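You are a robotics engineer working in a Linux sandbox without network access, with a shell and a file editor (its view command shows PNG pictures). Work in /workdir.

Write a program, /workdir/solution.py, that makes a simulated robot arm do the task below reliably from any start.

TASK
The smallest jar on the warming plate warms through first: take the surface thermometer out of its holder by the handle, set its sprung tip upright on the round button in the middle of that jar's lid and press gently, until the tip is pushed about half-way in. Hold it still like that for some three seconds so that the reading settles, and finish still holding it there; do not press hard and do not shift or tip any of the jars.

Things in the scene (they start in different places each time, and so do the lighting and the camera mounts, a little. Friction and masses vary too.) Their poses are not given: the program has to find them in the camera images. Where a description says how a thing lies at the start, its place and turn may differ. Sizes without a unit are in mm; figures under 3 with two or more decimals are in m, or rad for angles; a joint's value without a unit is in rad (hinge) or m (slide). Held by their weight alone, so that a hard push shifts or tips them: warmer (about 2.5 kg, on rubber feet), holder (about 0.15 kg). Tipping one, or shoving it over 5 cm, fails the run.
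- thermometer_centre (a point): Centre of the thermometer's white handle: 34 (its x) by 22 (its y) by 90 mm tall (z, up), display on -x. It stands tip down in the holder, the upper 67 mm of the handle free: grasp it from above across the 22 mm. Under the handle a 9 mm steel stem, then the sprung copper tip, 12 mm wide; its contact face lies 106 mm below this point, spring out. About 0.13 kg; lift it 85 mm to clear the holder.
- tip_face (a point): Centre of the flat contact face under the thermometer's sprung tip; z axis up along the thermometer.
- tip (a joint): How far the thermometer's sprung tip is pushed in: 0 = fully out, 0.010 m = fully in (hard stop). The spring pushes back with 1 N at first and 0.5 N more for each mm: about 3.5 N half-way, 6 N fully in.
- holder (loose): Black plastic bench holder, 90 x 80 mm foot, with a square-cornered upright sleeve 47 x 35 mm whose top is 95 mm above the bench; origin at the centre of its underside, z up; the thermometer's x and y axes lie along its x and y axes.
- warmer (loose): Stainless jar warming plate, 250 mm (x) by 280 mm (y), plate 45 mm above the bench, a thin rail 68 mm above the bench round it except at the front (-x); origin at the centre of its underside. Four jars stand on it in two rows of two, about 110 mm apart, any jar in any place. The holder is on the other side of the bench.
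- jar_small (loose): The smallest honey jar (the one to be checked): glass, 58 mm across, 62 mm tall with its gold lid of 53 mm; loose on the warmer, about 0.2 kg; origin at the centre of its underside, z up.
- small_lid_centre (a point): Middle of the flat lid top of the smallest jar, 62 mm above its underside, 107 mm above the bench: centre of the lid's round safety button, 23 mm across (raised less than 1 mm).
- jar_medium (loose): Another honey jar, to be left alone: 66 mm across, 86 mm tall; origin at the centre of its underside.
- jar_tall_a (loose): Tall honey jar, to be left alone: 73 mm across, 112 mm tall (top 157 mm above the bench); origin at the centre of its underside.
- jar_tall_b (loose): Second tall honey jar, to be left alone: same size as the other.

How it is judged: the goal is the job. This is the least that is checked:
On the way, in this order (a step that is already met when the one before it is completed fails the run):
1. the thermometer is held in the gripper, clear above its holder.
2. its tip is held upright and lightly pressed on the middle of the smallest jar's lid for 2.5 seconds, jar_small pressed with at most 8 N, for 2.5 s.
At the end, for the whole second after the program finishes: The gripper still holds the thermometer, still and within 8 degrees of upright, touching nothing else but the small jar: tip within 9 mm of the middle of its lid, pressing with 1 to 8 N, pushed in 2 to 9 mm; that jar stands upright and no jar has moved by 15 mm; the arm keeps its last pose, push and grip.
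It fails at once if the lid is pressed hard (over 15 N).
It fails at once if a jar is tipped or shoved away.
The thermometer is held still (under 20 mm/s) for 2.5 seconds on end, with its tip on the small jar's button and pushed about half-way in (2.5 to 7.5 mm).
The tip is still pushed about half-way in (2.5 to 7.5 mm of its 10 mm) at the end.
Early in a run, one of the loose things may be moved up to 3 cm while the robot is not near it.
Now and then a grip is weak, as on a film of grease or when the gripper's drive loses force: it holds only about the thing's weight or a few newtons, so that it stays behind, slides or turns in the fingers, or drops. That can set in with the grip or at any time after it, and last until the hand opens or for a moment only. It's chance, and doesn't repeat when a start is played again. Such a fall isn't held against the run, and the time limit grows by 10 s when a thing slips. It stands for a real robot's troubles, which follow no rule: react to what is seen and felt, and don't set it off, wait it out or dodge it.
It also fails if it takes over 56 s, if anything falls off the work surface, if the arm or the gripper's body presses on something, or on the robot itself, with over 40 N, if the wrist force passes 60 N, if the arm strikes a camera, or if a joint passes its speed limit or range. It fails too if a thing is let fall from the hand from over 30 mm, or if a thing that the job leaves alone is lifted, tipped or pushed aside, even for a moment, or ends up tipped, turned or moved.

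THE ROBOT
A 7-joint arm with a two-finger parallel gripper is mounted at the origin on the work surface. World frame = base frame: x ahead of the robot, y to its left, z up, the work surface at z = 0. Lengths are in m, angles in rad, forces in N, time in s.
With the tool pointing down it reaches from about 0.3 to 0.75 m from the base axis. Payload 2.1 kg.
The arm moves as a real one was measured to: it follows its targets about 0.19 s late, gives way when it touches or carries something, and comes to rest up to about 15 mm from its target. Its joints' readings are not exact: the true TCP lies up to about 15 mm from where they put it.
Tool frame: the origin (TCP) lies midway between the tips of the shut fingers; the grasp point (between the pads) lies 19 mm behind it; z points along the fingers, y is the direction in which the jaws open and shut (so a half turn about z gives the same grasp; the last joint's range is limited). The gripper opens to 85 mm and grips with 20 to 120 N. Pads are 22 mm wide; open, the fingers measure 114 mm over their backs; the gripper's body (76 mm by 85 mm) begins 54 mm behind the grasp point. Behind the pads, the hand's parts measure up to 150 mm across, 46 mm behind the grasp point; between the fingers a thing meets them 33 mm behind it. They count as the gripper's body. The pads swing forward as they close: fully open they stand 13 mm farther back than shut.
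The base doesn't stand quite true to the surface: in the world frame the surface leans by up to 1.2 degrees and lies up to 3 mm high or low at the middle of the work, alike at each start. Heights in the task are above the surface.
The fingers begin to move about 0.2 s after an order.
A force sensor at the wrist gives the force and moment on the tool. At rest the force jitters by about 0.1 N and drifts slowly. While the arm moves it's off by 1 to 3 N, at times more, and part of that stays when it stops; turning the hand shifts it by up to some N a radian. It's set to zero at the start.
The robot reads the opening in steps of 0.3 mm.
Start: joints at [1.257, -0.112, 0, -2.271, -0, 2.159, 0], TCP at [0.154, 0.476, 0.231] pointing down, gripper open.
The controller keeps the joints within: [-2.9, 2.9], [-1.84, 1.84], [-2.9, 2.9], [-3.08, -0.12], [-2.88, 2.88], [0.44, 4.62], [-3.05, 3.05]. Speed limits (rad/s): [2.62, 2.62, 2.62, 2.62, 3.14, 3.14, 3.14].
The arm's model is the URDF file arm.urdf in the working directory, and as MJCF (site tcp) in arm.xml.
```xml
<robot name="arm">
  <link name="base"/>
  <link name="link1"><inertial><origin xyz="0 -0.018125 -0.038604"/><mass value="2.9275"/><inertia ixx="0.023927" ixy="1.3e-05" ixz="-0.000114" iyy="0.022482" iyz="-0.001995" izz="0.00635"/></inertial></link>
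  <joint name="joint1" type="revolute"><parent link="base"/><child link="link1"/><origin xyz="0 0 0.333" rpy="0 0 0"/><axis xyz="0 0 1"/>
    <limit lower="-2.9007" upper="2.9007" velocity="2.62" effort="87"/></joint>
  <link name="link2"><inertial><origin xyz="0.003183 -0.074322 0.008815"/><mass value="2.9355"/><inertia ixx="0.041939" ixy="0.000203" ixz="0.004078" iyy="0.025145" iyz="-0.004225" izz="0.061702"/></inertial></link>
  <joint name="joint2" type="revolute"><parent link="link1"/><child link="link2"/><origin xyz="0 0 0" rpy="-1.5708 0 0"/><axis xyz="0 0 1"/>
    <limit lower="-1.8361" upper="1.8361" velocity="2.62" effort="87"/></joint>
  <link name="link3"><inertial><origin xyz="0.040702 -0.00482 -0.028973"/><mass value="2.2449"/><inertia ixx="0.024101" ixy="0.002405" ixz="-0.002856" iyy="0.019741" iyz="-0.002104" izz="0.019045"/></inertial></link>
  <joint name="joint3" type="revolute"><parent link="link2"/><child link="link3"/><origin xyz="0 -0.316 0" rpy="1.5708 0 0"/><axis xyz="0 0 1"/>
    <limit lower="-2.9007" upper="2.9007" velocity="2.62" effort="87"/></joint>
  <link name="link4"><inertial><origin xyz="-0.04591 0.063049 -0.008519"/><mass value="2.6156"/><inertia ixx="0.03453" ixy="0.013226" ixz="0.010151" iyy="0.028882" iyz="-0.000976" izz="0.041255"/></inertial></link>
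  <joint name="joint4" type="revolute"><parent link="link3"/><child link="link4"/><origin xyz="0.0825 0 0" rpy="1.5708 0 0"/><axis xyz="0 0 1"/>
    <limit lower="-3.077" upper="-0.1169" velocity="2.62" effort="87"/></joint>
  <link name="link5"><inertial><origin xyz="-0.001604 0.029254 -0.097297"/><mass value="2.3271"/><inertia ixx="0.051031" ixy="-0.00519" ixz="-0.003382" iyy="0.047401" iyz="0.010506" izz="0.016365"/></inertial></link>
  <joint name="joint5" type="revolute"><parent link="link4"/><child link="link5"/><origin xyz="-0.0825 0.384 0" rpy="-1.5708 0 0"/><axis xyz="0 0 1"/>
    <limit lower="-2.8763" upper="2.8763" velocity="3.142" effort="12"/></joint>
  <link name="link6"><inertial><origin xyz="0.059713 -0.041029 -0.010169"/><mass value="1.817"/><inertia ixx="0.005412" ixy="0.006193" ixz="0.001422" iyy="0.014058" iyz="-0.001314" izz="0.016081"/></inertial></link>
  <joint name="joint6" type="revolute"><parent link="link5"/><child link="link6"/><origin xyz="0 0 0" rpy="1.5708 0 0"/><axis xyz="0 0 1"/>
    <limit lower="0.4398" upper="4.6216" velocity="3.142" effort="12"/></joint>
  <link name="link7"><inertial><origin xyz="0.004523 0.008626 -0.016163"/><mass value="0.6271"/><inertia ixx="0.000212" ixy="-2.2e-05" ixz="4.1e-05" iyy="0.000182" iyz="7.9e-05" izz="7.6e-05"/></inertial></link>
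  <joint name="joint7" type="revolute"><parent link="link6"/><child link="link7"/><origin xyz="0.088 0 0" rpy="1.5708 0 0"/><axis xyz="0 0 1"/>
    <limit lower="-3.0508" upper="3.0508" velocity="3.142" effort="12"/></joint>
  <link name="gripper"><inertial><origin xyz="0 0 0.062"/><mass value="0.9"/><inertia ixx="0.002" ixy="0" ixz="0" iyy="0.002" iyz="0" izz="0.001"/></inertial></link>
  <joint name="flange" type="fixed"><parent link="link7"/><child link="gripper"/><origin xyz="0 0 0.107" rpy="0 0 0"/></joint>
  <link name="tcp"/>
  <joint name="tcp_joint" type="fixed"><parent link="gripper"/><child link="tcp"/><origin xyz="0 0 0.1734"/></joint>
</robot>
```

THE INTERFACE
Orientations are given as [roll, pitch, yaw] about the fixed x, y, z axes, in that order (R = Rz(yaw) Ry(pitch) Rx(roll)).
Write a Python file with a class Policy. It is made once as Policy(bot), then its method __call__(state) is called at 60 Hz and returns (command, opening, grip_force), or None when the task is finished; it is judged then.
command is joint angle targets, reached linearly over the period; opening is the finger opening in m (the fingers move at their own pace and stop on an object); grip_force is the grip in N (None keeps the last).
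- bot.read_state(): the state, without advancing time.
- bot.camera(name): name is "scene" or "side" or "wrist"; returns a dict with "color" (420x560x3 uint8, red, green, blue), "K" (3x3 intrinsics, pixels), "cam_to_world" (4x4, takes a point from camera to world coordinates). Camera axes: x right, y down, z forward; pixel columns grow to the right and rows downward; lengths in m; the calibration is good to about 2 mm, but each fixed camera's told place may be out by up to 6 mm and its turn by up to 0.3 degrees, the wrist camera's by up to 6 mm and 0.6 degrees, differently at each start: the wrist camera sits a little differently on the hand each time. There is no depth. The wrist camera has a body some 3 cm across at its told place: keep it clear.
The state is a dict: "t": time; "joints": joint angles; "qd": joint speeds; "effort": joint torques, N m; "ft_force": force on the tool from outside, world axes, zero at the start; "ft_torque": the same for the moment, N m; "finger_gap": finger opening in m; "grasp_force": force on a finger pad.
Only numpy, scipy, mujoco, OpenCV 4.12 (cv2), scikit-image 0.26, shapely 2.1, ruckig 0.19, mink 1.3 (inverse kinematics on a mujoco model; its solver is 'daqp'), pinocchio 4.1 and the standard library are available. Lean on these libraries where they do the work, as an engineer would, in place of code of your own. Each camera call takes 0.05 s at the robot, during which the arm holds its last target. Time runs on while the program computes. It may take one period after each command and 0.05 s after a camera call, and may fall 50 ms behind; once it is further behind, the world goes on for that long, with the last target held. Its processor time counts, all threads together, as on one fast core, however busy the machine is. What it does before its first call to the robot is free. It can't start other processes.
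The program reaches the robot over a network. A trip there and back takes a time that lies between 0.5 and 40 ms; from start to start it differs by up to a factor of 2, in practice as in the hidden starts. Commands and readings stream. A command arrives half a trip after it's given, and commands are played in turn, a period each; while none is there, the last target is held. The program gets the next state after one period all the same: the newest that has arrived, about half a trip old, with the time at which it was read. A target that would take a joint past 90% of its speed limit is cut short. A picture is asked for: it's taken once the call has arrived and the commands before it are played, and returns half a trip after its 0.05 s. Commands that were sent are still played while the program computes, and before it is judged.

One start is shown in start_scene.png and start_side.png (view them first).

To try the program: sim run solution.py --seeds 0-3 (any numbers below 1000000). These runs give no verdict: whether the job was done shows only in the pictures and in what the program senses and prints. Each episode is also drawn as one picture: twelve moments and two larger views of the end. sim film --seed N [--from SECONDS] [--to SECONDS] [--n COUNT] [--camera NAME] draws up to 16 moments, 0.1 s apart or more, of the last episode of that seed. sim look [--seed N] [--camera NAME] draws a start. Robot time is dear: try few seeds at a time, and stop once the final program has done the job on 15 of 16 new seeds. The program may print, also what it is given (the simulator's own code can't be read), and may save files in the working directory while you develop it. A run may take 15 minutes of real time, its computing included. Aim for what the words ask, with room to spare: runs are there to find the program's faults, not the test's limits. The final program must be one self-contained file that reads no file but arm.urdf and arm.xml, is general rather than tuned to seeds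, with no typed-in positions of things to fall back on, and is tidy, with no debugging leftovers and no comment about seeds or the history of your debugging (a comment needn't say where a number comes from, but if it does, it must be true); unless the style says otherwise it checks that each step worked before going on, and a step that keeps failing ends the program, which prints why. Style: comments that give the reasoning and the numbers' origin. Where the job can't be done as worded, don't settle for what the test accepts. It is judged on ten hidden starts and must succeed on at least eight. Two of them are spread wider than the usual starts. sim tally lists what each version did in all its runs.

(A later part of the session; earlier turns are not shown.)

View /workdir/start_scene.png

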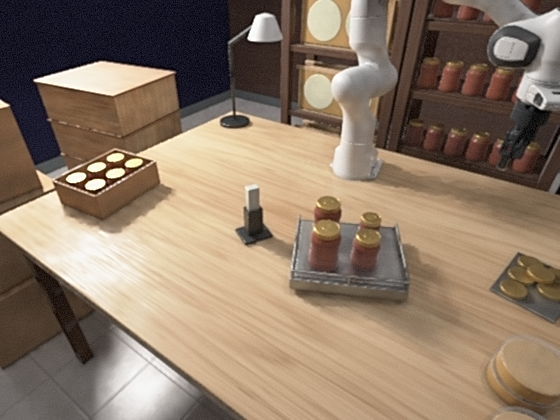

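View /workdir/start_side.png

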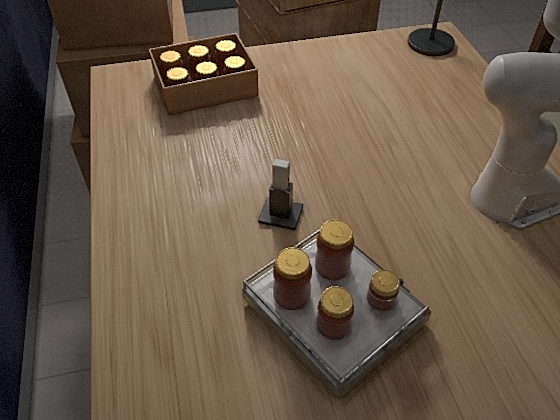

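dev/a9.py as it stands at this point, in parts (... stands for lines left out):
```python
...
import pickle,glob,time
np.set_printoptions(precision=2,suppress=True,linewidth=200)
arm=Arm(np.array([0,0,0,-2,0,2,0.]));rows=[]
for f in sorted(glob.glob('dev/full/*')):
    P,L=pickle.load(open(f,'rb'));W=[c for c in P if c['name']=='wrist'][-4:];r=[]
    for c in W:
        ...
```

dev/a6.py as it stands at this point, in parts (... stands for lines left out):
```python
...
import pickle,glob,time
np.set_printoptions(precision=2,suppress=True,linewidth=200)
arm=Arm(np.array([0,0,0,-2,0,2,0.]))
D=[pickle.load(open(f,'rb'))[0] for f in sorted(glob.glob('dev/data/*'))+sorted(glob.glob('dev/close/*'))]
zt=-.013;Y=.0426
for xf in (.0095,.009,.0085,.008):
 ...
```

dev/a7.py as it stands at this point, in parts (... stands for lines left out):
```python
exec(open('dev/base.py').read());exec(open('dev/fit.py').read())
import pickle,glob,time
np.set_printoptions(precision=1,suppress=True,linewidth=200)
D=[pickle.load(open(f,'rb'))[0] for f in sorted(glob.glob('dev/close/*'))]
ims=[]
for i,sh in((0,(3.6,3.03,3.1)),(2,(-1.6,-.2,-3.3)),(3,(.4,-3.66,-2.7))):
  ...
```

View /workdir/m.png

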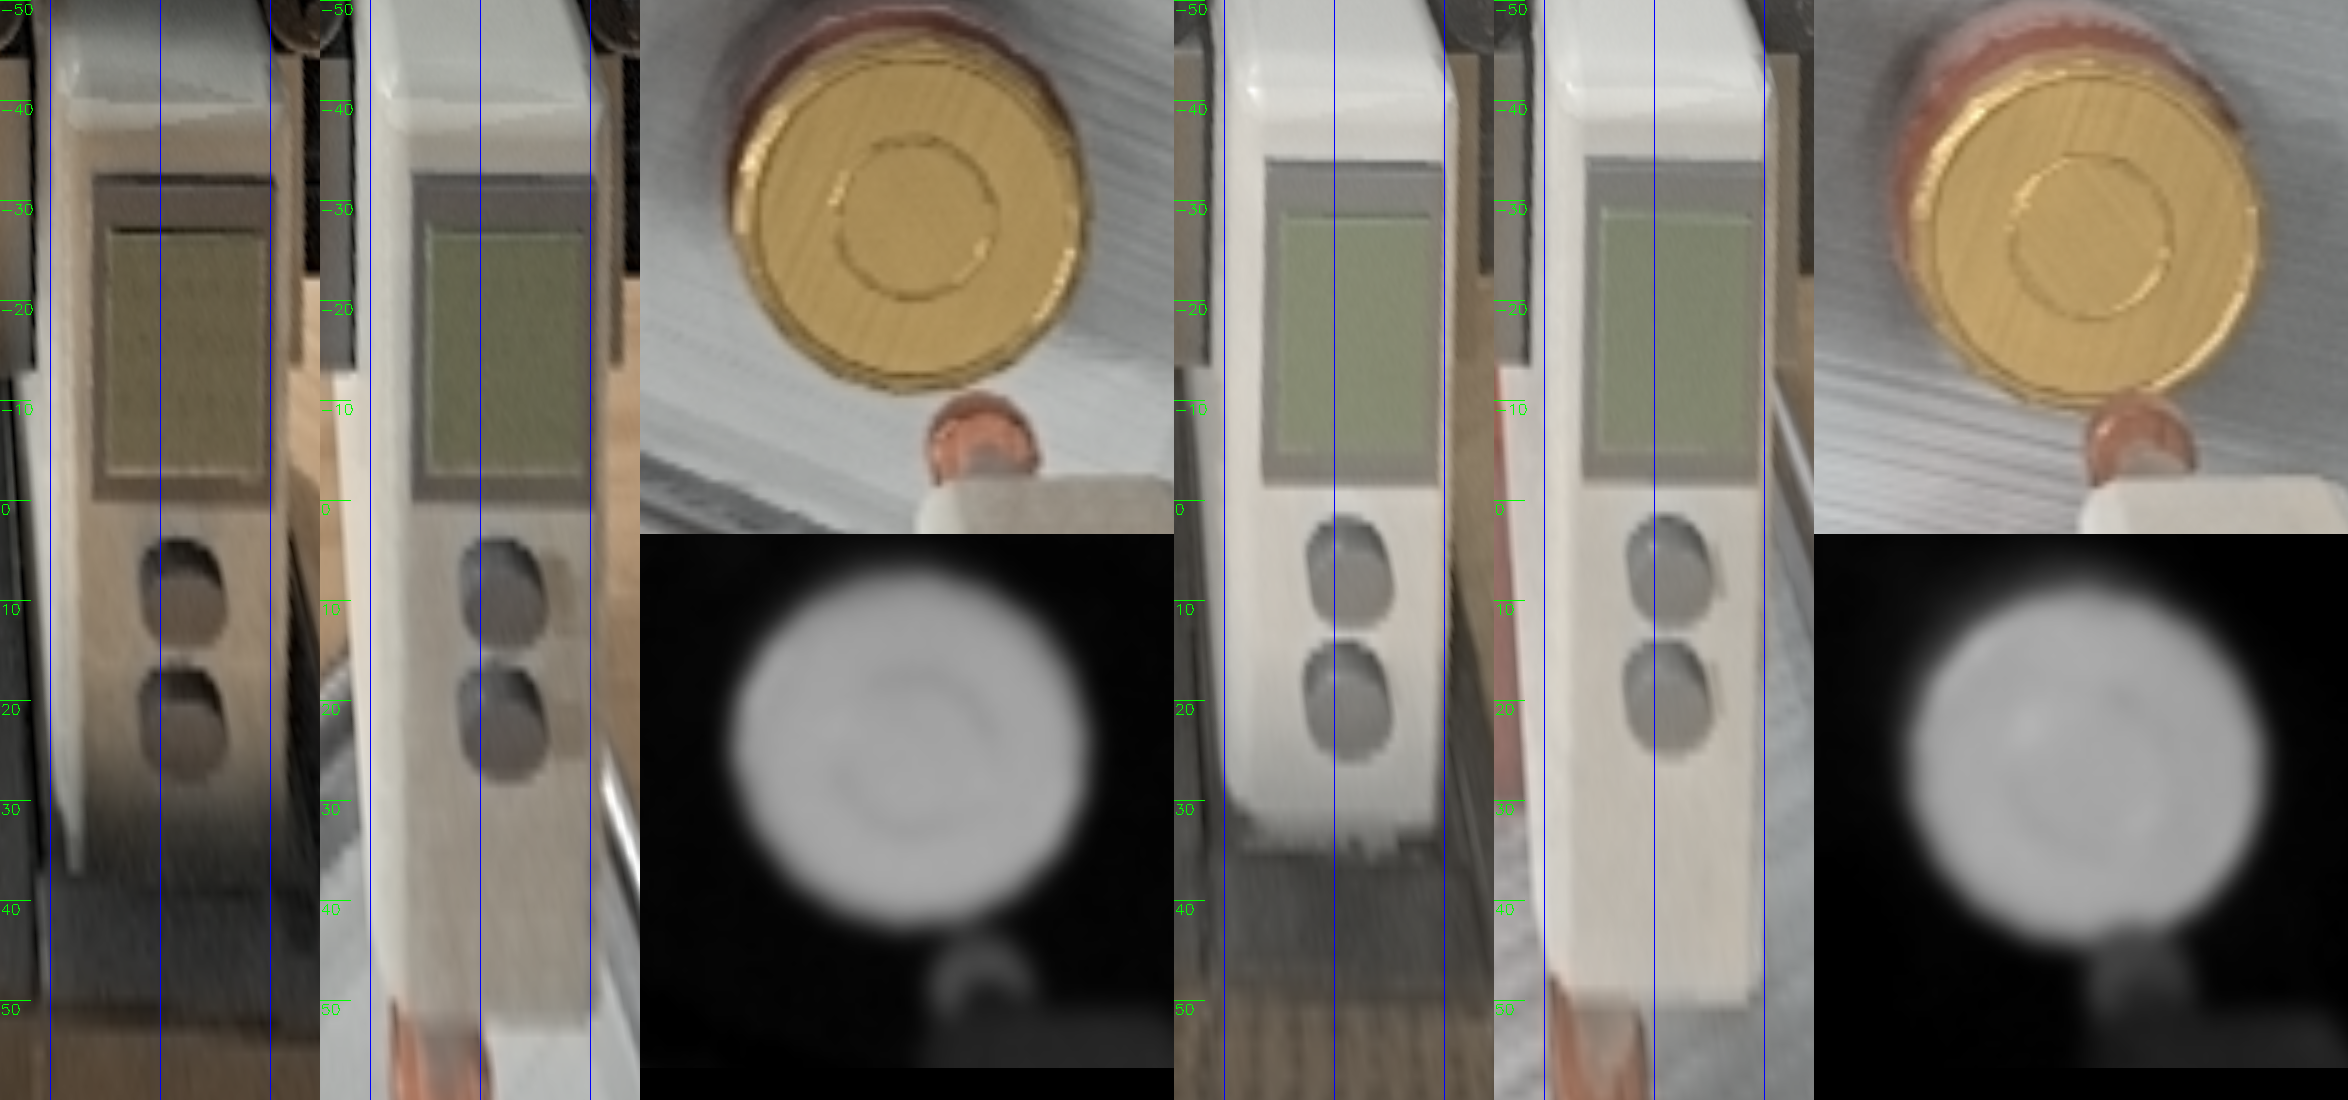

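```bash
cd /workdir; cat > solution.py <<'E'
"""Take the surface thermometer from its holder and press its tip on the smallest jar's lid.

The joint readings and the cameras' told places are each off by more than the job allows, so
they only serve to get near. The last centimetres are measured in single wrist pictures that
show both parts that must meet (pads and handle, then tip and lid), and the depth of the press
comes from the wrist force, zeroed just above the lid.

Lengths are in m. Poses are 4x4 matrices. The thermometer's frame has its origin in the middle
of the handle's top, z up, display on -x.
"""
from collections import deque

import cv2
import mink
import mujoco
import numpy as np
import ruckig
from scipy.optimize import least_squares
from scipy.spatial.transform import Rotation

DT = 1 / 60
UP = np.array([0.0, 0.0, 1.0])

# Sizes from the task description.
HANDLE_HALF = (0.017, 0.011)
HANDLE_LENGTH = 0.090
HANDLE_TOP = 0.095 + 0.067  # above the bench: the sleeve plus the free part of the handle
FOOT_HALF = (0.045, 0.040)
TIP = np.array([0.0, 0.0, -0.045 - 0.106])
TIP_RADIUS = 0.006
LID_HEIGHT = 0.107
LID_RADIUS = 0.0265
TALL_JAR_TOP = 0.157
OPEN = 0.085
PRESS_FORCE = 3.5  # N: the spring's push with the tip half-way in
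SPRING_RATE = 500  # N/m

# The handle's top meets the palm 19 + 33 mm behind the TCP. A grasp 4 mm short of that covers
# the pads fully and leaves the handle little room to slide up under the press.
GRASP_DEPTH = 0.048
GRIP, HARD_GRIP = 60, 120  # N: far more than 1.3 N of weight needs; the maximum after a slip
SLIP = 0.004  # a slide in the fingers that stands well clear of the 1 mm measuring noise
HOLD_TIME = 3.3  # s: "some three seconds"
TRIES = 3


class Failure(Exception):
    """A step that cannot be completed; the message says why."""


def pose(position, rotation=np.eye(3)):
    matrix = np.eye(4)
    matrix[:3, :3], matrix[:3, 3] = rotation, position
    return matrix


def turned(axes, angles):
    return Rotation.from_euler(axes, angles).as_matrix()


def pointing_down(position, yaw=0.0):
    return pose(position, turned("xz", [np.pi, yaw]))


def transform(matrix, points):
    return np.asarray(points) @ matrix[:3, :3].T + matrix[:3, 3]


# ------------------------------------------------------------------------------------ motion

class Arm:
    """Turns a wanted tool pose (`goal`) into joint targets that the soft arm really reaches.

    Dry friction stops each joint short of its target. The target is therefore led by the
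    deflection that makes the controller's springs supply that friction, and a slow integrator
    trims the rest. The four arrays were fitted to logged joint angles and torques of this arm.
    """

    JOINT_STIFFNESS = np.array([44, 38, 49, 37, 40, 21, 13.0])  # N m/rad
    TOOL_STIFFNESS = np.array([340, 340, 340, 13, 13, 13.0])  # N/m and N m/rad
    FRICTION = np.array([0.86, 1.08, 0.82, 0.76, 0.79, 0.75, 0.31])  # N m
    STANDING_TORQUE = np.array([0.13, -1.3, -0.13, 0.85, 0, 0, 0])  # N m
    LAG = 12  # periods: the arm follows about 0.19 s late

    def __init__(self, joints):
        self.model = mujoco.MjModel.from_xml_path("arm.xml")
        self.data = mujoco.MjData(self.model)
        self.configuration = mink.Configuration(self.model, joints)
        self.tool_task = mink.FrameTask("tcp", "site", 1.0, 1.0)
        # Joint 3 stays at zero: that uses up the redundancy and keeps the arm in one plane.
        self.elbow_task = mink.PostureTask(self.model, cost=[0, 0, 1, 0, 0, 0, 0])
        self.elbow_task.set_target(np.zeros(7))
        self.limits = [mink.ConfigurationLimit(self.model, min_distance_from_limits=0.1)]
        self.goal = self.tool_pose(joints)
        self.wanted = deque([np.array(joints)] * (self.LAG + 1), self.LAG + 1)
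        self.lean = np.zeros(7)  # -1 to 1: which way each joint's friction is being taken up
        self.trim = np.zeros(7)
        self.trimming = True  # off in contact, where a position error must not build up force

    def tool_pose(self, joints):
        self.data.qpos[:] = joints
        mujoco.mj_kinematics(self.model, self.data)
        return pose(self.data.site_xpos[0], self.data.site_xmat[0].reshape(3, 3))

    def command(self, joints):
        self.tool_task.set_target(mink.SE3.from_matrix(self.goal))
        for _ in range(2):
            step = mink.solve_ik(self.configuration, [self.tool_task, self.elbow_task], 1.0,
                                 "daqp", damping=2e-4, limits=self.limits)
            self.configuration.integrate_inplace(step, 1.0)
        wanted = self.configuration.q
        self.lean += (wanted - self.wanted[-1]) / 3e-4  # swings over within 0.6 mrad of travel
        self.wanted.append(wanted)
        # Only in slow motion is the error against the delayed path free of timing error.
        if self.trimming and np.abs(wanted - self.wanted[0]).max() < 0.02:
            error = self.wanted[0] - joints
            self.lean += 6 * DT * np.sign(error) * np.clip(np.abs(error) / 7e-4 - 1, 0, 1)
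            self.trim = np.clip(self.trim + 1.5 * DT * error, -0.03, 0.03)
        self.lean = np.clip(self.lean, -1, 1)
        jacobian = self.configuration.get_frame_jacobian("tcp", "site")
        stiffness = np.diag(self.JOINT_STIFFNESS) + jacobian.T * self.TOOL_STIFFNESS @ jacobian
        # Supplying only 85% of the friction keeps a model error from making a joint hunt.
        torque = self.STANDING_TORQUE + 0.85 * self.FRICTION * self.lean
        return wanted + self.trim + np.linalg.solve(stiffness, torque)

    def move(self, goal, speed, acceleration):
        """Leads the goal along a straight, jerk-limited path, one period per step."""
        start = self.goal
        shift = goal[:3, 3] - start[:3, 3]
        turn = Rotation.from_matrix(goal[:3, :3] @ start[:3, :3].T).as_rotvec()
        length = max(np.linalg.norm(shift), 0.3 * np.linalg.norm(turn), 1e-5)  # 1 rad as 0.3 m
        request, path = ruckig.InputParameter(1), ruckig.Trajectory(1)
        request.target_position = [length]
        request.max_velocity = [speed]
        request.max_acceleration = [acceleration]
        request.max_jerk = [5 * acceleration]
        ruckig.Ruckig(1).calculate(request, path)
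        for t in np.arange(DT, path.duration + DT, DT):
            share = path.at_time(min(t, path.duration))[0][0] / length
            self.goal = pose(start[:3, 3] + share * shift,
                             Rotation.from_rotvec(share * turn).as_matrix() @ start[:3, :3])
            yield


# ------------------------------------------------------------------------------ vision tools

class View:
    """A picture and the camera's pose in the frame in which things are to be measured."""

    def __init__(self, picture, camera_pose):
        self.K, self.pose = picture["K"], camera_pose
        self.rgb = cv2.GaussianBlur(picture["color"].astype(np.float32) / 255, (0, 0), 0.9)
        self.red, self.green, self.blue = cv2.split(self.rgb)
        self.hue, self.saturation, self.value = cv2.split(cv2.cvtColor(self.rgb, cv2.COLOR_RGB2HSV))

    def project(self, points):
        local = (points - self.pose[:3, 3]) @ self.pose[:3, :3]
        return local[..., :2] / local[..., 2:] * np.diag(self.K)[:2] + self.K[:2, 2]

    def on_plane(self, pixels, height):
        flat = (np.asarray(pixels, float) - self.K[:2, 2]) / np.diag(self.K)[:2]
        rays = flat @ self.pose[:3, :2].T + self.pose[:3, 2]
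        return self.pose[:3, 3] + rays * (height - self.pose[2, 3]) / rays[..., 2:]

    def from_above(self, image, x, y, height):
        """The image resampled on a level grid with the axes x and y."""
        return sample(image, self.project(np.stack(np.meshgrid(x, y, height, indexing="ij"), -1)[:, :, 0]))


def sample(image, pixels):
    pixels = pixels.astype(np.float32)
    return cv2.remap(image, pixels[..., 0], pixels[..., 1], cv2.INTER_LINEAR)


def ramp(values, zero, one):
    return np.clip((values - zero) / (one - zero), 0, 1)


def span(half, step):
    return np.arange(-half, half + step / 2, step)


def contrast(inside, outside):
    """The step over an edge: signed in a one-channel image, any change in a colour image."""
    step = inside - outside
    return step if step.ndim == 2 else np.linalg.norm(step, axis=-1)


def edges(view, placed, segments, inside, count):
    """Points along straight model edges, and their normals in the picture, away from `inside`."""
    a, b = np.moveaxis(np.asarray(segments, float), 1, 0)
    shares = (np.arange(count)[:, None] + 0.5) / count
    points = (a[:, None] + shares * (b - a)[:, None]).reshape(-1, 3)
    start, end, centre = (view.project(transform(placed, p)) for p in (a, b, inside))
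    normals = (end - start)[:, ::-1] * [1, -1]
    normals /= np.linalg.norm(normals, axis=1, keepdims=True)
    normals[np.sum(normals * (start - centre), axis=1) < 0] *= -1
    return points, np.repeat(normals, count, axis=0)


def polygon(points):
    return list(zip(points[:-1], points[1:]))


def arc(radius, height, first, last, count):
    angles = np.radians(np.linspace(first, last, count + 1))
    return np.c_[radius * np.cos(angles), radius * np.sin(angles), np.full(count + 1, height)]


def search_outline(view, image, outline, poses):
    """Index of the pose that puts most of the outline on edges; no one edge may outvote the rest."""
    points, normals = outline(poses[len(poses) // 2])
    pixels = view.project(points @ poses[:, :3, :3].transpose(0, 2, 1) + poses[:, None, :3, 3])
    steps = contrast(sample(image, pixels - 2 * normals), sample(image, pixels + 2 * normals))
    return np.clip(steps, -0.15, 0.15).sum(axis=1).argmax()


def fit_outline(view, image, outline, place, start, spread, reaches):
    """Pulls a model's outline onto the picture's edges.

    `place(values)` is the model's pose and `outline(pose)` its edge points and their normals.
    Each round looks `reach` pixels along the normals for the strongest step and solves for the
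    values, which are expected within `spread` of `start`. Returns the values and, for each
    point, whether it ended within 1.2 pixels of an edge.
    """
    start, spread = np.array(start, float), np.array(spread)
    values = start
    for reach in reaches:
        points, normals = outline(place(values))
        pixels = view.project(transform(place(values), points))
        offsets = span(reach + 1, 0.25)
        profiles = sample(image, pixels[:, None] + offsets[:, None] * normals[:, None])
        steps = contrast(profiles[:, :-8], profiles[:, 8:])
        found = pixels + offsets[steps.argmax(axis=1) + 4, None] * normals
        seen = steps.max(axis=1) > 0.025  # about three times the noise of the smoothed picture

        def misses(v):
            return np.sum((view.project(transform(place(v), points)) - found) * normals, axis=1)

        def costs(v):  # far misses are other things' edges and count for little
            miss = misses(v)[seen]
            return np.r_[miss / (1 + (miss / (0.35 * reach)) ** 2) ** 0.4, 0.5 * (v - start) / spread]

        values = least_squares(costs, values, x_scale=spread, max_nfev=8).x
    return values, seen & (np.abs(misses(values)) < 1.2)


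def shape_response(view, image, centre, height, reach, outside, half, band):
    """Mean just inside minus mean just outside a level shape, for each place within `reach`.

    `outside(x, y)` is the signed distance from the shape, which fits within +-`half`.
    """
    steps = span(reach + half, 0.002)
    flat = view.from_above(image, centre[0] + steps, centre[1] + steps, height)
    distance = outside(*np.meshgrid(span(half, 0.002), span(half, 0.002), indexing="ij"))
    inner, outer = (-band < distance) & (distance < 0), (0 < distance) & (distance < band)
    template = inner / inner.sum() - outer / outer.sum()
    return np.maximum(cv2.matchTemplate(flat, template.astype(np.float32), cv2.TM_CCORR), 0)


def peak_offset(response, reach):
    return 0.002 * np.array(np.unravel_index(response.argmax(), response.shape)) - reach


# ------------------------------------------------------------------------ finding the things

def find_lids(view):
    """The gold lids on the steel plate as (width, xy, whole), narrowest first.

    All are measured at the small lid's height, where the wider lids, being higher, look wider
    still. Gold is as yellow as the bench's wood or more, and some 1.6 times as saturated.
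    """
    wood = (view.saturation > 0.2) & (view.value > 0.35)
    gold = ((view.saturation > 1.3 * np.median(view.saturation[wood])) & (view.value > 0.3)
            & (view.hue > np.median(view.hue[wood]) - 3) & (view.hue < 60)).astype(np.uint8)
    gold = cv2.morphologyEx(gold, cv2.MORPH_CLOSE, np.ones((3, 3)))
    gold = cv2.morphologyEx(gold, cv2.MORPH_OPEN, cv2.getStructuringElement(cv2.MORPH_ELLIPSE, (9, 9)))
    steel = ((view.saturation < 0.17) & (view.value > 0.3)).astype(np.float32)
    lids = []
    for contour in cv2.findContours(gold, cv2.RETR_EXTERNAL, cv2.CHAIN_APPROX_NONE)[0]:
        rim = view.on_plane(contour[:, 0], LID_HEIGHT)[:, :2].astype(np.float32)
        xy, radius = cv2.minEnclosingCircle(rim)
        around = view.project(arc(radius + 0.018, LID_HEIGHT, 0, 360, 24) + [*xy, 0])
        on_plate = sample(steel, around[None]).mean() > 0.15  # not so the jars in the crate
        if 0.019 < radius < 0.046 and on_plate and abs(xy[1]) < 0.5:
            inside = np.all((contour > 1) & (contour < np.array(gold.shape[::-1]) - 2))
            whole = inside and cv2.contourArea(cv2.convexHull(rim)) > 0.72 * np.pi * radius ** 2
            lids.append((2 * radius, np.array(xy), whole))
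    return sorted(lids, key=lambda lid: lid[0])


def find_holder(views, warmer):
    """The spot within reach that in most views is white over black amid bare bench."""
    x, y = np.arange(0.2, 0.9, 0.005), span(0.5, 0.005)
    ring = np.zeros((33, 33), np.float32)
    cv2.circle(ring, (16, 16), 16, 1.0)  # 80 mm out: just beyond the foot
    votes = 0
    for view in views:
        saturation, value = (np.median(view.from_above(image, x, y, 0.0))
                             for image in (view.saturation, view.value))  # of the wood
        grey = ramp(view.saturation / saturation, 0.9, 0.5)
        white = grey * ramp(view.value / value, 0.3, 0.55)
        dark = ramp(view.value / value, 0.85, 0.5)
        handle = np.mean([view.from_above(white, x, y, z) for z in (0.135, 0.145, 0.155)], axis=0)
        sleeve = np.mean([view.from_above(dark, x, y, z) for z in (0.005, 0.02, 0.035, 0.05)], axis=0)
        bench = cv2.filter2D(view.from_above(1 - grey, x, y, 0.0), -1, ring / ring.sum())
        votes = votes + handle * sleeve * bench ** 2
    votes = cv2.GaussianBlur(votes, (0, 0), 1)
    votes[np.hypot(x[:, None] - warmer[0], y - warmer[1]) < 0.14] = 0
    i, j = np.unravel_index(votes.argmax(), votes.shape)
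    return np.array([x[i], y[j]]) if votes[i, j] > 0.6 else None  # a clear view gives nearly 1


def find_pads(view):
    """How far the open pads appear from their true place in the tool frame, or None.

    The pads' inner faces stand 42.6 mm either side and end 13 mm behind the TCP; their
    bevelled outline measures 19.5 mm across in the pictures.
    """
    x, y, z = 0.00975, 0.0426, -0.013
    segments, inside = [], []
    for side in (1, -1):
        segments += [[(-0.005, side * y, z), (0.007, side * y, z)],
                     [(x, side * y, z - 0.005), (x, side * y, z - 0.021)],
                     [(-x, side * (y + 0.002), z), (-x, side * (y + 0.006), z)]]
        inside += [(0, side * (y + 0.002), z - 0.015)] * 3
    shifts = np.mgrid[-8:9, -8:9, -8:9:2].reshape(3, -1).T / 1000
    best = search_outline(view, -view.red, lambda p: edges(view, p, segments, inside, 4),
                          np.array([pose(shift) for shift in shifts]))
    shift, hits = fit_outline(view, -view.red, lambda p: edges(view, p, segments, inside, 12),
                              pose, shifts[best], [0.004] * 3, (4, 2))
    return shift if hits.mean() > 0.6 else None


def search_handle(view, near):
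    """Rough (x, y, z, yaw) of the handle's top: a white oblong over the foot's dark oblong."""
    reach, darkness = 0.06, -np.log(view.red + 0.05)

    def oblong(half, yaw):
        c, s = np.cos(yaw), np.sin(yaw)
        return lambda x, y: np.maximum(abs(c * x + s * y) - half[0], abs(c * y - s * x) - half[1])

    yaws = np.radians(np.arange(-90, 90, 6))
    responses = np.array([
        np.sqrt(shape_response(view, darkness, near, 0.008, reach, oblong(FOOT_HALF, yaw), 0.07, 0.008))
        + np.sqrt(shape_response(view, view.blue, near, HANDLE_TOP, reach, oblong(HANDLE_HALF, yaw), 0.03, 0.006))
        for yaw in yaws])
    best = responses.max(axis=(1, 2)).argmax()
    return np.r_[near + peak_offset(responses[best], reach), HANDLE_TOP, yaws[best]]


def fit_handle(view, guess):
    """(x, y, z, yaw) of the standing handle's top, or None. White stands out best in blue."""
    rounding = 0.002  # of the handle's edges, as seen in the pictures
    x, y = np.array(HANDLE_HALF) - rounding
    box = np.array([(i * x, j * y, z) for z in (-rounding, -0.06) for i in (1, -1) for j in (1, -1)])

    def silhouette(placed):
        hull = cv2.convexHull(view.project(transform(placed, box)).astype(np.float32), returnPoints=False)[:, 0]
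        segments = [(box[i], box[j]) for i, j in zip(hull, np.roll(hull, 1)) if min(i, j) < 4]
        points, normals = edges(view, placed, segments, (0, 0, -0.03), 12)
        return points + rounding * normals @ view.pose[:3, :2].T @ placed[:3, :3], normals

    values, hits = fit_outline(view, view.blue, silhouette, lambda v: pose(v[:3], turned("z", v[3])),
                               guess, [0.005, 0.005, 0.008, 0.1], (6, 3, 2))
    return values if hits.mean() > 0.45 else None


def find_held(view, tip_in_sight):
    """The held thermometer's pose in the tool frame, or None.

    Between flat pads it can only slide in x and z and swing about y, so those are searched.
    The display frame and the two buttons were measured in wrist pictures of the handle.
    """
    x, y = HANDLE_HALF
    frame = polygon([(-x, 0.008, -0.0082), (-x, 0.008, -0.0398), (-x, -0.0095, -0.0398),
                     (-x, -0.0095, -0.0082), (-x, 0.008, -0.0082)])
    parts = [(frame, (-x, 0, -0.024), 5)]
    for z in (-0.0488, -0.0614):
        centre = np.array([-x, 0.0015, z])
        parts.append((polygon(centre + arc(1, 0, 0, 360, 8)[:, [2, 0, 1]] * [0, 0.0045, 0.006]), centre, 1))
    sides = [[(x, -y + 0.0005, -0.05), (x, -y + 0.0005, -0.08)], [(-x, y - 0.001, -0.055), (-x, y - 0.001, -0.085)]]
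    parts.append((sides, (0, 0, -0.06), 4))
    if tip_in_sight:
        parts.append(([[(-x + 0.0005, -0.007, -HANDLE_LENGTH), (-x + 0.0005, 0.007, -HANDLE_LENGTH)]], (0, 0, -0.06), 8))
        parts.append((polygon(arc(TIP_RADIUS, TIP[2], 105, 255, 14)), TIP, 1))

    def outline(placed):
        return tuple(map(np.vstack, zip(*(edges(view, placed, *part) for part in parts))))

    def place(v):  # the handle's top in the tool frame, then its swing and its sideways lean
        return pose(v[:3], turned("xy", [np.pi + v[4], v[3]]))

    grid = np.array([(across - 0.025 * np.sin(swing), 0, along, swing, 0)
                     for along in np.arange(-0.054, -0.008, 0.0015)
                     for across in span(0.0045, 0.0015) for swing in np.radians(span(8, 1))])
    poses = np.tile(np.eye(4), (len(grid), 1, 1))
    poses[:, :3, :3] = turned("xy", np.c_[np.full(len(grid), np.pi), grid[:, 3]])
    poses[:, :3, 3] = grid[:, :3]
    values, hits = fit_outline(view, view.rgb, outline, place, grid[search_outline(view, view.rgb, outline, poses)],
                               [0.002, 0.001, 0.003, 0.02, 0.01], (4, 3, 2))
    return place(values) if hits.mean() > 0.5 else None


def find_lid(view, near, reach, height_doubt):
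    """Middle of the small lid's top within `reach` of `near`, or None. Only gold has much more green than blue."""
    yellow = view.green - view.blue
    response = shape_response(view, yellow, near, near[2], reach, lambda x, y: np.hypot(x, y) - LID_RADIUS, 0.036, 0.008)
    rim = polygon(arc(LID_RADIUS + 0.0003, -0.003, 0, 360, 48))  # the outline lies on the skirt, below the top
    centre, hits = fit_outline(view, yellow, lambda p: edges(view, p, rim, (0, 0, 0), 1), pose,
                               [*(near[:2] + peak_offset(response, reach)), near[2]],
                               [0.005, 0.005, height_doubt], (5, 3, 2))
    # The handle hides up to a third of the rim; a wider lid would come out far too high.
    return centre if hits.mean() > 0.45 and abs(centre[2] - near[2]) < 0.025 else None


# ---------------------------------------------------------------------------------- the job

class Policy:
    """The job is a generator that yields once per control period."""

    def __init__(self, bot):
        self.bot = bot
        self.state = bot.read_state()
        self.arm = Arm(self.state["joints"])
        self.opening, self.grip = OPEN, GRIP
        self.lifts = deque([0.0], 30)  # the latest upward wrist forces
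        # With the arm still at rest, picture and joint readings agree on where the hand is.
        picture = bot.camera("wrist")
        self.told_mount = np.linalg.inv(self.arm.goal) @ picture["cam_to_world"]
        self.mount = self.told_mount
        self.pictures = [picture]
        self.job = self.run()

    def __call__(self, state):
        self.state = state
        self.lifts.append(state["ft_force"][2])
        try:
            next(self.job)
        except StopIteration:
            return None
        except Failure as failure:
            print(f"Stopped at {state['t']:.1f} s: {failure}")
            return None
        return self.arm.command(state["joints"]), self.opening, self.grip

    def run(self):
        holder, lid = yield from self.survey()
        for _ in range(TRIES):
            handle = yield from self.locate_handle(holder)
            holder = handle[:2]
            held = yield from self.take(handle)
            if held is not None:
                break
        else:
            raise Failure("the thermometer would not stay in the fingers")
        bench = handle[2] - HANDLE_TOP
        lid = np.r_[lid, bench + LID_HEIGHT]
        lid, held = yield from self.carry(lid, held, bench)
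        for _ in range(TRIES):
            lid, held = yield from self.aim(lid, held)
            if (yield from self.press(lid, held)):
                return
        raise Failure("the tip would not rest on the middle of the lid")

    # Senses.

    def tool(self):
        return self.arm.tool_pose(self.state["joints"])

    def lift_force(self, periods):
        return np.mean(list(self.lifts)[-periods:])

    def look(self):
        """One wrist picture as two views: in the world frame and in the tool frame."""
        picture = self.bot.camera("wrist")
        self.pictures.append(picture)
        tool = picture["cam_to_world"] @ np.linalg.inv(self.told_mount)
        return View(picture, tool @ self.mount), View(picture, self.mount)

    def calibrate_mount(self):
        """Corrects the wrist camera's place by the open pads. Averaging blurs out the background."""
        blend = dict(self.pictures[0], color=np.mean([p["color"] for p in self.pictures], axis=0))
        for picture in (blend, self.pictures[-1]):
            shift = find_pads(View(picture, self.told_mount))
            if shift is not None:
                self.mount = pose(-shift) @ self.told_mount
                return
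        raise Failure("the wrist camera does not show the finger pads")

    def holding(self):
        return abs(self.state["finger_gap"] - 2 * HANDLE_HALF[1]) < 0.005

    def check_held(self, view, before):
        """Where the thermometer sits in the fingers now; grips harder if it has slid."""
        held = find_held(view, tip_in_sight=True) if self.holding() else None
        if held is None:
            raise Failure("the thermometer is no longer upright in the fingers")
        if np.linalg.norm(transform(held, TIP) - transform(before, TIP)) > SLIP:
            print(f"The thermometer slid in the fingers by {self.state['t']:.1f} s: gripping harder")
            self.grip = HARD_GRIP
        return held

    # Motions.

    def wait(self, seconds):
        for _ in range(round(seconds / DT)):
            yield

    def go(self, goal, speed=0.45, acceleration=0.9, within=0.005, guard=12.0):
        """Moves and settles to `within`, for a second at most. Stops if the wrist is pushed up by `guard` N."""
        free = self.lift_force(6)
        for _ in self.arm.move(goal, speed, acceleration):
            if self.lift_force(3) - free > guard:
                self.arm.goal = pose(self.tool()[:3, 3] + 0.003 * UP, self.arm.goal[:3, :3])
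                yield from self.wait(0.4)
                return False
            yield
        yield from self.wait(0.25)
        for _ in self.wait(1.0):
            if np.linalg.norm(self.tool()[:3, 3] - goal[:3, 3]) < within and np.abs(self.state["qd"]).max() < 0.025:
                break
            yield
        return True

    def rise(self, height, **limits):
        return (yield from self.go(pose(height * UP) @ self.arm.goal, **limits))

    def tip_at(self, point, held):
        """The tool pose that stands the thermometer upright with its tip at `point`."""
        heading = self.arm.goal[:3, 0]
        swing = np.arctan2(-held[0, 2], -held[2, 2])  # sideways the pads keep it true
        rotation = turned("z", np.arctan2(heading[1], heading[0])) @ turned("yx", [-swing, np.pi])
        return pose(point - rotation @ transform(held, TIP), rotation)

    # Steps.

    def survey(self):
        """Finds the holder and the small jar's lid to a centimetre or two."""
        views = [View(p, p["cam_to_world"]) for p in map(self.bot.camera, ("scene", "side"))]
        # From 0.56 m above the middle of the arm's reach the wrist camera sees most of it.
        for y in (0.0, 0.2, -0.2):
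            yield from self.go(pointing_down([0.46, y, 0.56]))
            overview = self.look()[0]
            lids = find_lids(overview)
            if lids:
                break
        else:
            raise Failure("no jars in sight")
        for _ in range(TRIES):
            warmer = np.mean([xy for _, xy, _ in lids], axis=0)
            # 4 cm short of them, the jars appear in the part of the picture free of the fingers.
            yield from self.go(pointing_down([warmer[0] - 0.04, warmer[1], 0.42]))
            lids = find_lids(self.look()[0]) or lids
            if len(lids) == 4 and all(whole for _, _, whole in lids):
                break
        else:
            raise Failure("cannot see all four lids to compare them")
        holder = find_holder(views + [overview], np.mean([xy for _, xy, _ in lids], axis=0))
        if holder is None:
            raise Failure("no holder in sight")
        return holder, lids[0][1]

    def locate_handle(self, near):
        """Measures the handle from 10 cm above, then again lined up 25 mm above it."""
        for _ in range(TRIES):
            yield from self.go(pointing_down([*near, HANDLE_TOP + 0.10]))
            view = self.look()[0]
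            if self.mount is self.told_mount:
                self.calibrate_mount()
                view = self.look()[0]
            rough = search_handle(view, near)
            near, handle = rough[:2], fit_handle(view, rough)
            if handle is None:
                continue
            yield from self.go(pointing_down(handle[:3] + 0.025 * UP, handle[3]), within=0.003)
            closer = fit_handle(self.look()[0], handle)
            if closer is not None and np.linalg.norm(closer[:3] - handle[:3]) < 0.01:
                return closer
        raise Failure("no thermometer standing in the holder")

    def take(self, handle):
        """Grips and lifts the thermometer. Returns its pose in the tool, or None with the hand open and raised."""
        grasp = pointing_down(handle[:3] - GRASP_DEPTH * UP, handle[3])
        gentle = dict(speed=0.12, acceleration=0.4)
        yield from self.go(grasp, within=0.001, guard=6.0, **gentle)
        grasp = self.arm.goal
        self.opening = 0.0
        for _ in self.wait(1.5):
            if self.state["grasp_force"] > 0.8 * self.grip:
                break
            yield
        yield from self.wait(0.15)
        gripped = find_held(self.look()[1], tip_in_sight=False) if self.holding() else None

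        def came_along(held):
            return held is not None and held[2, 3] - gripped[2, 3] < SLIP

        if gripped is not None and self.state["grasp_force"] > 0.5 * self.grip:
            # After 15 mm the handle is still in the sleeve, where a bad grip is easily mended.
            yield from self.rise(0.015, **gentle)
            if came_along(find_held(self.look()[1], tip_in_sight=False)):
                yield from self.rise(0.085, **gentle)
                if self.holding():
                    return self.check_held(self.look()[1], gripped)
            else:
                yield from self.go(grasp, guard=4.0, **gentle)
        print(f"The grip did not hold at {self.state['t']:.1f} s: gripping again")
        self.opening = OPEN
        yield from self.wait(0.9)
        yield from self.go(pose([*handle[:2], HANDLE_TOP + 0.10], grasp[:3, :3]))
        return None

    def carry(self, lid, held, bench):
        """Brings the tip over the small jar, 35 mm above the tall ones, and finds the lid from there."""
        height = bench + TALL_JAR_TOP + 0.035
        tip = transform(self.arm.goal @ held, TIP)
        yield from self.rise(height - tip[2], speed=0.2, acceleration=0.5, within=0.02)
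        for _ in range(TRIES):
            yield from self.go(self.tip_at([*lid[:2], height], held), speed=0.3, acceleration=0.5)
            world, hand = self.look()
            held = self.check_held(hand, held)
            found = find_lid(world, lid, reach=0.05, height_doubt=0.01)  # it may have been moved 3 cm
            if found is not None:
                return found, held
            height += 0.02
        raise Failure("the small jar's lid is not where it was seen")

    def aim(self, lid, held):
        """Centres the tip 15 mm above the lid, judging both in the same picture."""
        for _ in range(TRIES + 2):
            yield from self.go(self.tip_at(lid + 0.015 * UP, held), speed=0.07, acceleration=0.3,
                               within=0.0015, guard=3.0)
            world, hand = self.look()
            held = self.check_held(hand, held)
            found = find_lid(world, lid, reach=0.012, height_doubt=0.001)
            if found is None:
                continue
            lid = found
            offset = transform(world.pose @ np.linalg.inv(self.mount) @ held, TIP) - lid
            if np.linalg.norm(offset[:2]) < 0.002 and offset[2] > 0.008:
                return lid, held
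        raise Failure("cannot centre the tip over the lid")

    def press(self, lid, held):
        """Presses and holds for HOLD_TIME. Returns False, lifted off again, if the tip is off the button."""
        yield from self.wait(0.35)
        free = self.lift_force(20)
        floor = self.arm.goal[2, 3] - 0.05  # the gap, the press and the arm's give are under 30 mm
        steady, adjusting = 0.0, True
        while steady < HOLD_TIME:
            if not self.holding():
                raise Failure("the thermometer fell from the fingers")
            if self.arm.goal[2, 3] < floor:
                raise Failure("the tip does not meet the lid")
            force = self.lift_force(4 if adjusting else 15) - free
            if force > 0.7:
                self.arm.trimming = False
            # Rest within 0.15 N (0.3 mm) of half-way; move again only beyond 0.6 N (1.2 mm).
            error = PRESS_FORCE - force
            if abs(error) > (0.15 if adjusting else 0.6):
                adjusting, steady = True, 0.0
                speed = np.clip(2.5 * error / SPRING_RATE, -0.008, 0.008)  # "still" is under 20 mm/s
                self.arm.goal = pose(-speed * DT * UP) @ self.arm.goal
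            else:
                adjusting = False
                steady += DT
                if 0.5 <= steady < 0.5 + DT and not self.on_button(lid, held):
                    yield from self.rise(0.02, speed=0.05, acceleration=0.3)
                    self.arm.trimming = True
                    return False
            yield
        print(f"Holding the tip on the lid with {force:.1f} N at {self.state['t']:.1f} s")
        return True

    def on_button(self, lid, held):
        """Whether the pressed tip is upright and wholly on the button (11.5 - 6 mm of play)."""
        world, hand = self.look()
        held = self.check_held(hand, held)
        thermometer = world.pose @ np.linalg.inv(self.mount) @ held
        tip = transform(thermometer, TIP + 0.005 * UP)
        found = find_lid(world, np.r_[lid[:2], tip[2]], reach=0.012, height_doubt=0.001)
        return (found is not None and np.linalg.norm(found[:2] - tip[:2]) < 0.005
                and thermometer[2, 2] > np.cos(np.radians(5)))
E
cat > dev/t1.py <<'E'
import sys;sys.path.insert(0,'.')
import solution as S,pickle,glob,time,cv2,numpy as np
from solution import *
np.set_printoptions(precision=1,suppress=True,linewidth=200)
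last={}
_f=S.fit_outline
def fo(view,image,outline,place,*a):
    v,h=_f(view,image,outline,place,*a);last.update(px=view.project(transform(place(v),outline(place(v))[0])),h=h);return v,h
S.fit_outline=fo
def draw(big):
    for u,h in zip(last['px'],last['h']):cv2.circle(big,tuple(((u+.5)*3).astype(int)),2,(0,255,0) if h else (0,0,255),-1)
rows=[]
for f in sorted(glob.glob('dev/full/*')):
    P,L=pickle.load(open(f,'rb'));W=[c for c in P if c['name']=='wrist'];told=np.linalg.inv(W[0]['tool'])@W[0]['cam_to_world'];mount=pose(-W[-1]['shift'])@told;r=[]
    for k,c in enumerate(W[-5:]):
        big=cv2.resize(c['color'][...,::-1],None,fx=3,fy=3,interpolation=cv2.INTER_CUBIC);t=time.time()
        H=find_held(View(c,mount),k>0);draw(big);print(k,last['h'].mean().round(2),round(time.time()-t,3),None if H is None else (H[:3,3]*1e3,transform(H,TIP)*1e3))
        if k>1:
            T=c['cam_to_world']@np.linalg.inv(told);l=find_lid(View(c,T@mount),np.r_[T[:2,3],.107],.05,.01);draw(big);print('  lid',last['h'].mean().round(2),l*1e3,transform(T@H,TIP)*1e3)
        r.append(big[380:1100,810:1250])
    rows.append(np.hstack(r))
cv2.imwrite('m.png',np.vstack(rows))
for f in sorted(glob.glob('dev/data/*'))+sorted(glob.glob('dev/close/*'))+sorted(glob.glob('dev/full/*')):
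    d=pickle.load(open(f,'rb'))[0];V=[View(c,c['cam_to_world']) for c in (d[0],d[1],d[3 if 'data' in f else 2])];t=time.time()
    print(find_holder(V,[5,5])*1e3,round(time.time()-t,2),[(round(l[0]*1e3),int(l[2])) for l in find_lids(View(d[3],d[3]['cam_to_world']))])
E
python dev/t1.py
```

View /workdir/m.png

```text
0 0.59 0.179 (array([ -2.8,  -0.1, -49.6]), array([-11.9,   1.6, 101.1]))
1 0.76 0.207 (array([ -3.2,  -0.2, -46.3]), array([ -2.9,  -0.2, 104.7]))
2 0.74 0.117 (array([ -6.1,  -1.2, -51.1]), array([-3.7,  0. , 99.9]))
  lid 1.0 [523.3 304.4 104.7] [526.1 304.8 200.9]
3 0.65 0.118 (array([ -5. ,  -1.6, -48.9]), array([ -2.8,   1.5, 102. ]))
  lid 0.85 [521.9 304.2 107.2] [527.4 302.2 133.7]
4 0.55 0.116 (array([ -7.6,  -0.1, -53.6]), array([-3.3,  1.9, 97.3]))
  lid 0.79 [521.3 304.  108.1] [527.1 301.4 111.9]
0 0.52 0.098 (array([  2.9,   0.9, -37.5]), array([ -1.4,  -1.9, 113.4]))
1 0.56 0.121 (array([  0. ,   0.2, -42.3]), array([ -2. ,   0.4, 108.7]))
2 0.56 0.12 (array([ -1.2,   1.2, -44.5]), array([ -2.2,   1.1, 106.5]))
  lid 0.94 [ 459.  -219.   106.3] [ 460.8 -219.9  194. ]
3 0.73 0.121 (array([ -4.5,  -0.8, -49.8]), array([ -2.6,   2.4, 101.1]))
  lid 0.79 [ 458.8 -217.6  108.9] [ 460.2 -224.   135.4]
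4 0.62 0.13 (array([ -5. ,  -0.5, -50.7]), array([ -2. ,   1.5, 100.2]))
  lid 0.79 [ 458.6 -217.1  109.9] [ 460.4 -222.8  114.8]
[ 575. -190.] 0.07 [(54, 1), (62, 1), (76, 1), (77, 1)]
[575. 295.] 0.07 [(53, 1), (59, 1), (73, 1)]
[ 600. -190.] 0.07 [(61, 1), (72, 1), (76, 1)]
[455. 170.] 0.08 [(53, 1), (62, 1), (69, 0)]
[505. -90.] 0.07 [(51, 1), (59, 1), (72, 1), (74, 1)]
[500. 135.] 0.07 [(56, 0), (59, 0), (70, 1), (74, 1)]
[ 585. -175.] 0.07 [(56, 1), (68, 1), (72, 1)]
[600. 110.] 0.07 [(53, 1), (61, 1), (78, 0)]
[ 485. -240.] 0.07 [(56, 1), (69, 1), (73, 1), (77, 1)]
[495.  40.] 0.07 [(48, 1), (67, 1), (75, 1), (77, 1)]
[ 495. -305.] 0.07 [(51, 1), (59, 1), (69, 1), (70, 1)]
[ 505. -235.] 0.07 [(51, 1), (59, 1), (69, 1), (71, 0)]
[455. 265.] 0.07 [(50, 1), (63, 1), (71, 1), (73, 1)]
[590.  80.] 0.07 [(49, 1), (59, 1), (69, 0), (69, 1)]
[ 510. -240.] 0.07 [(50, 1), (60, 1), (71, 1), (71, 1)]
[675. 105.] 0.06 [(49, 1), (60, 1), (72, 1), (73, 1)]
```

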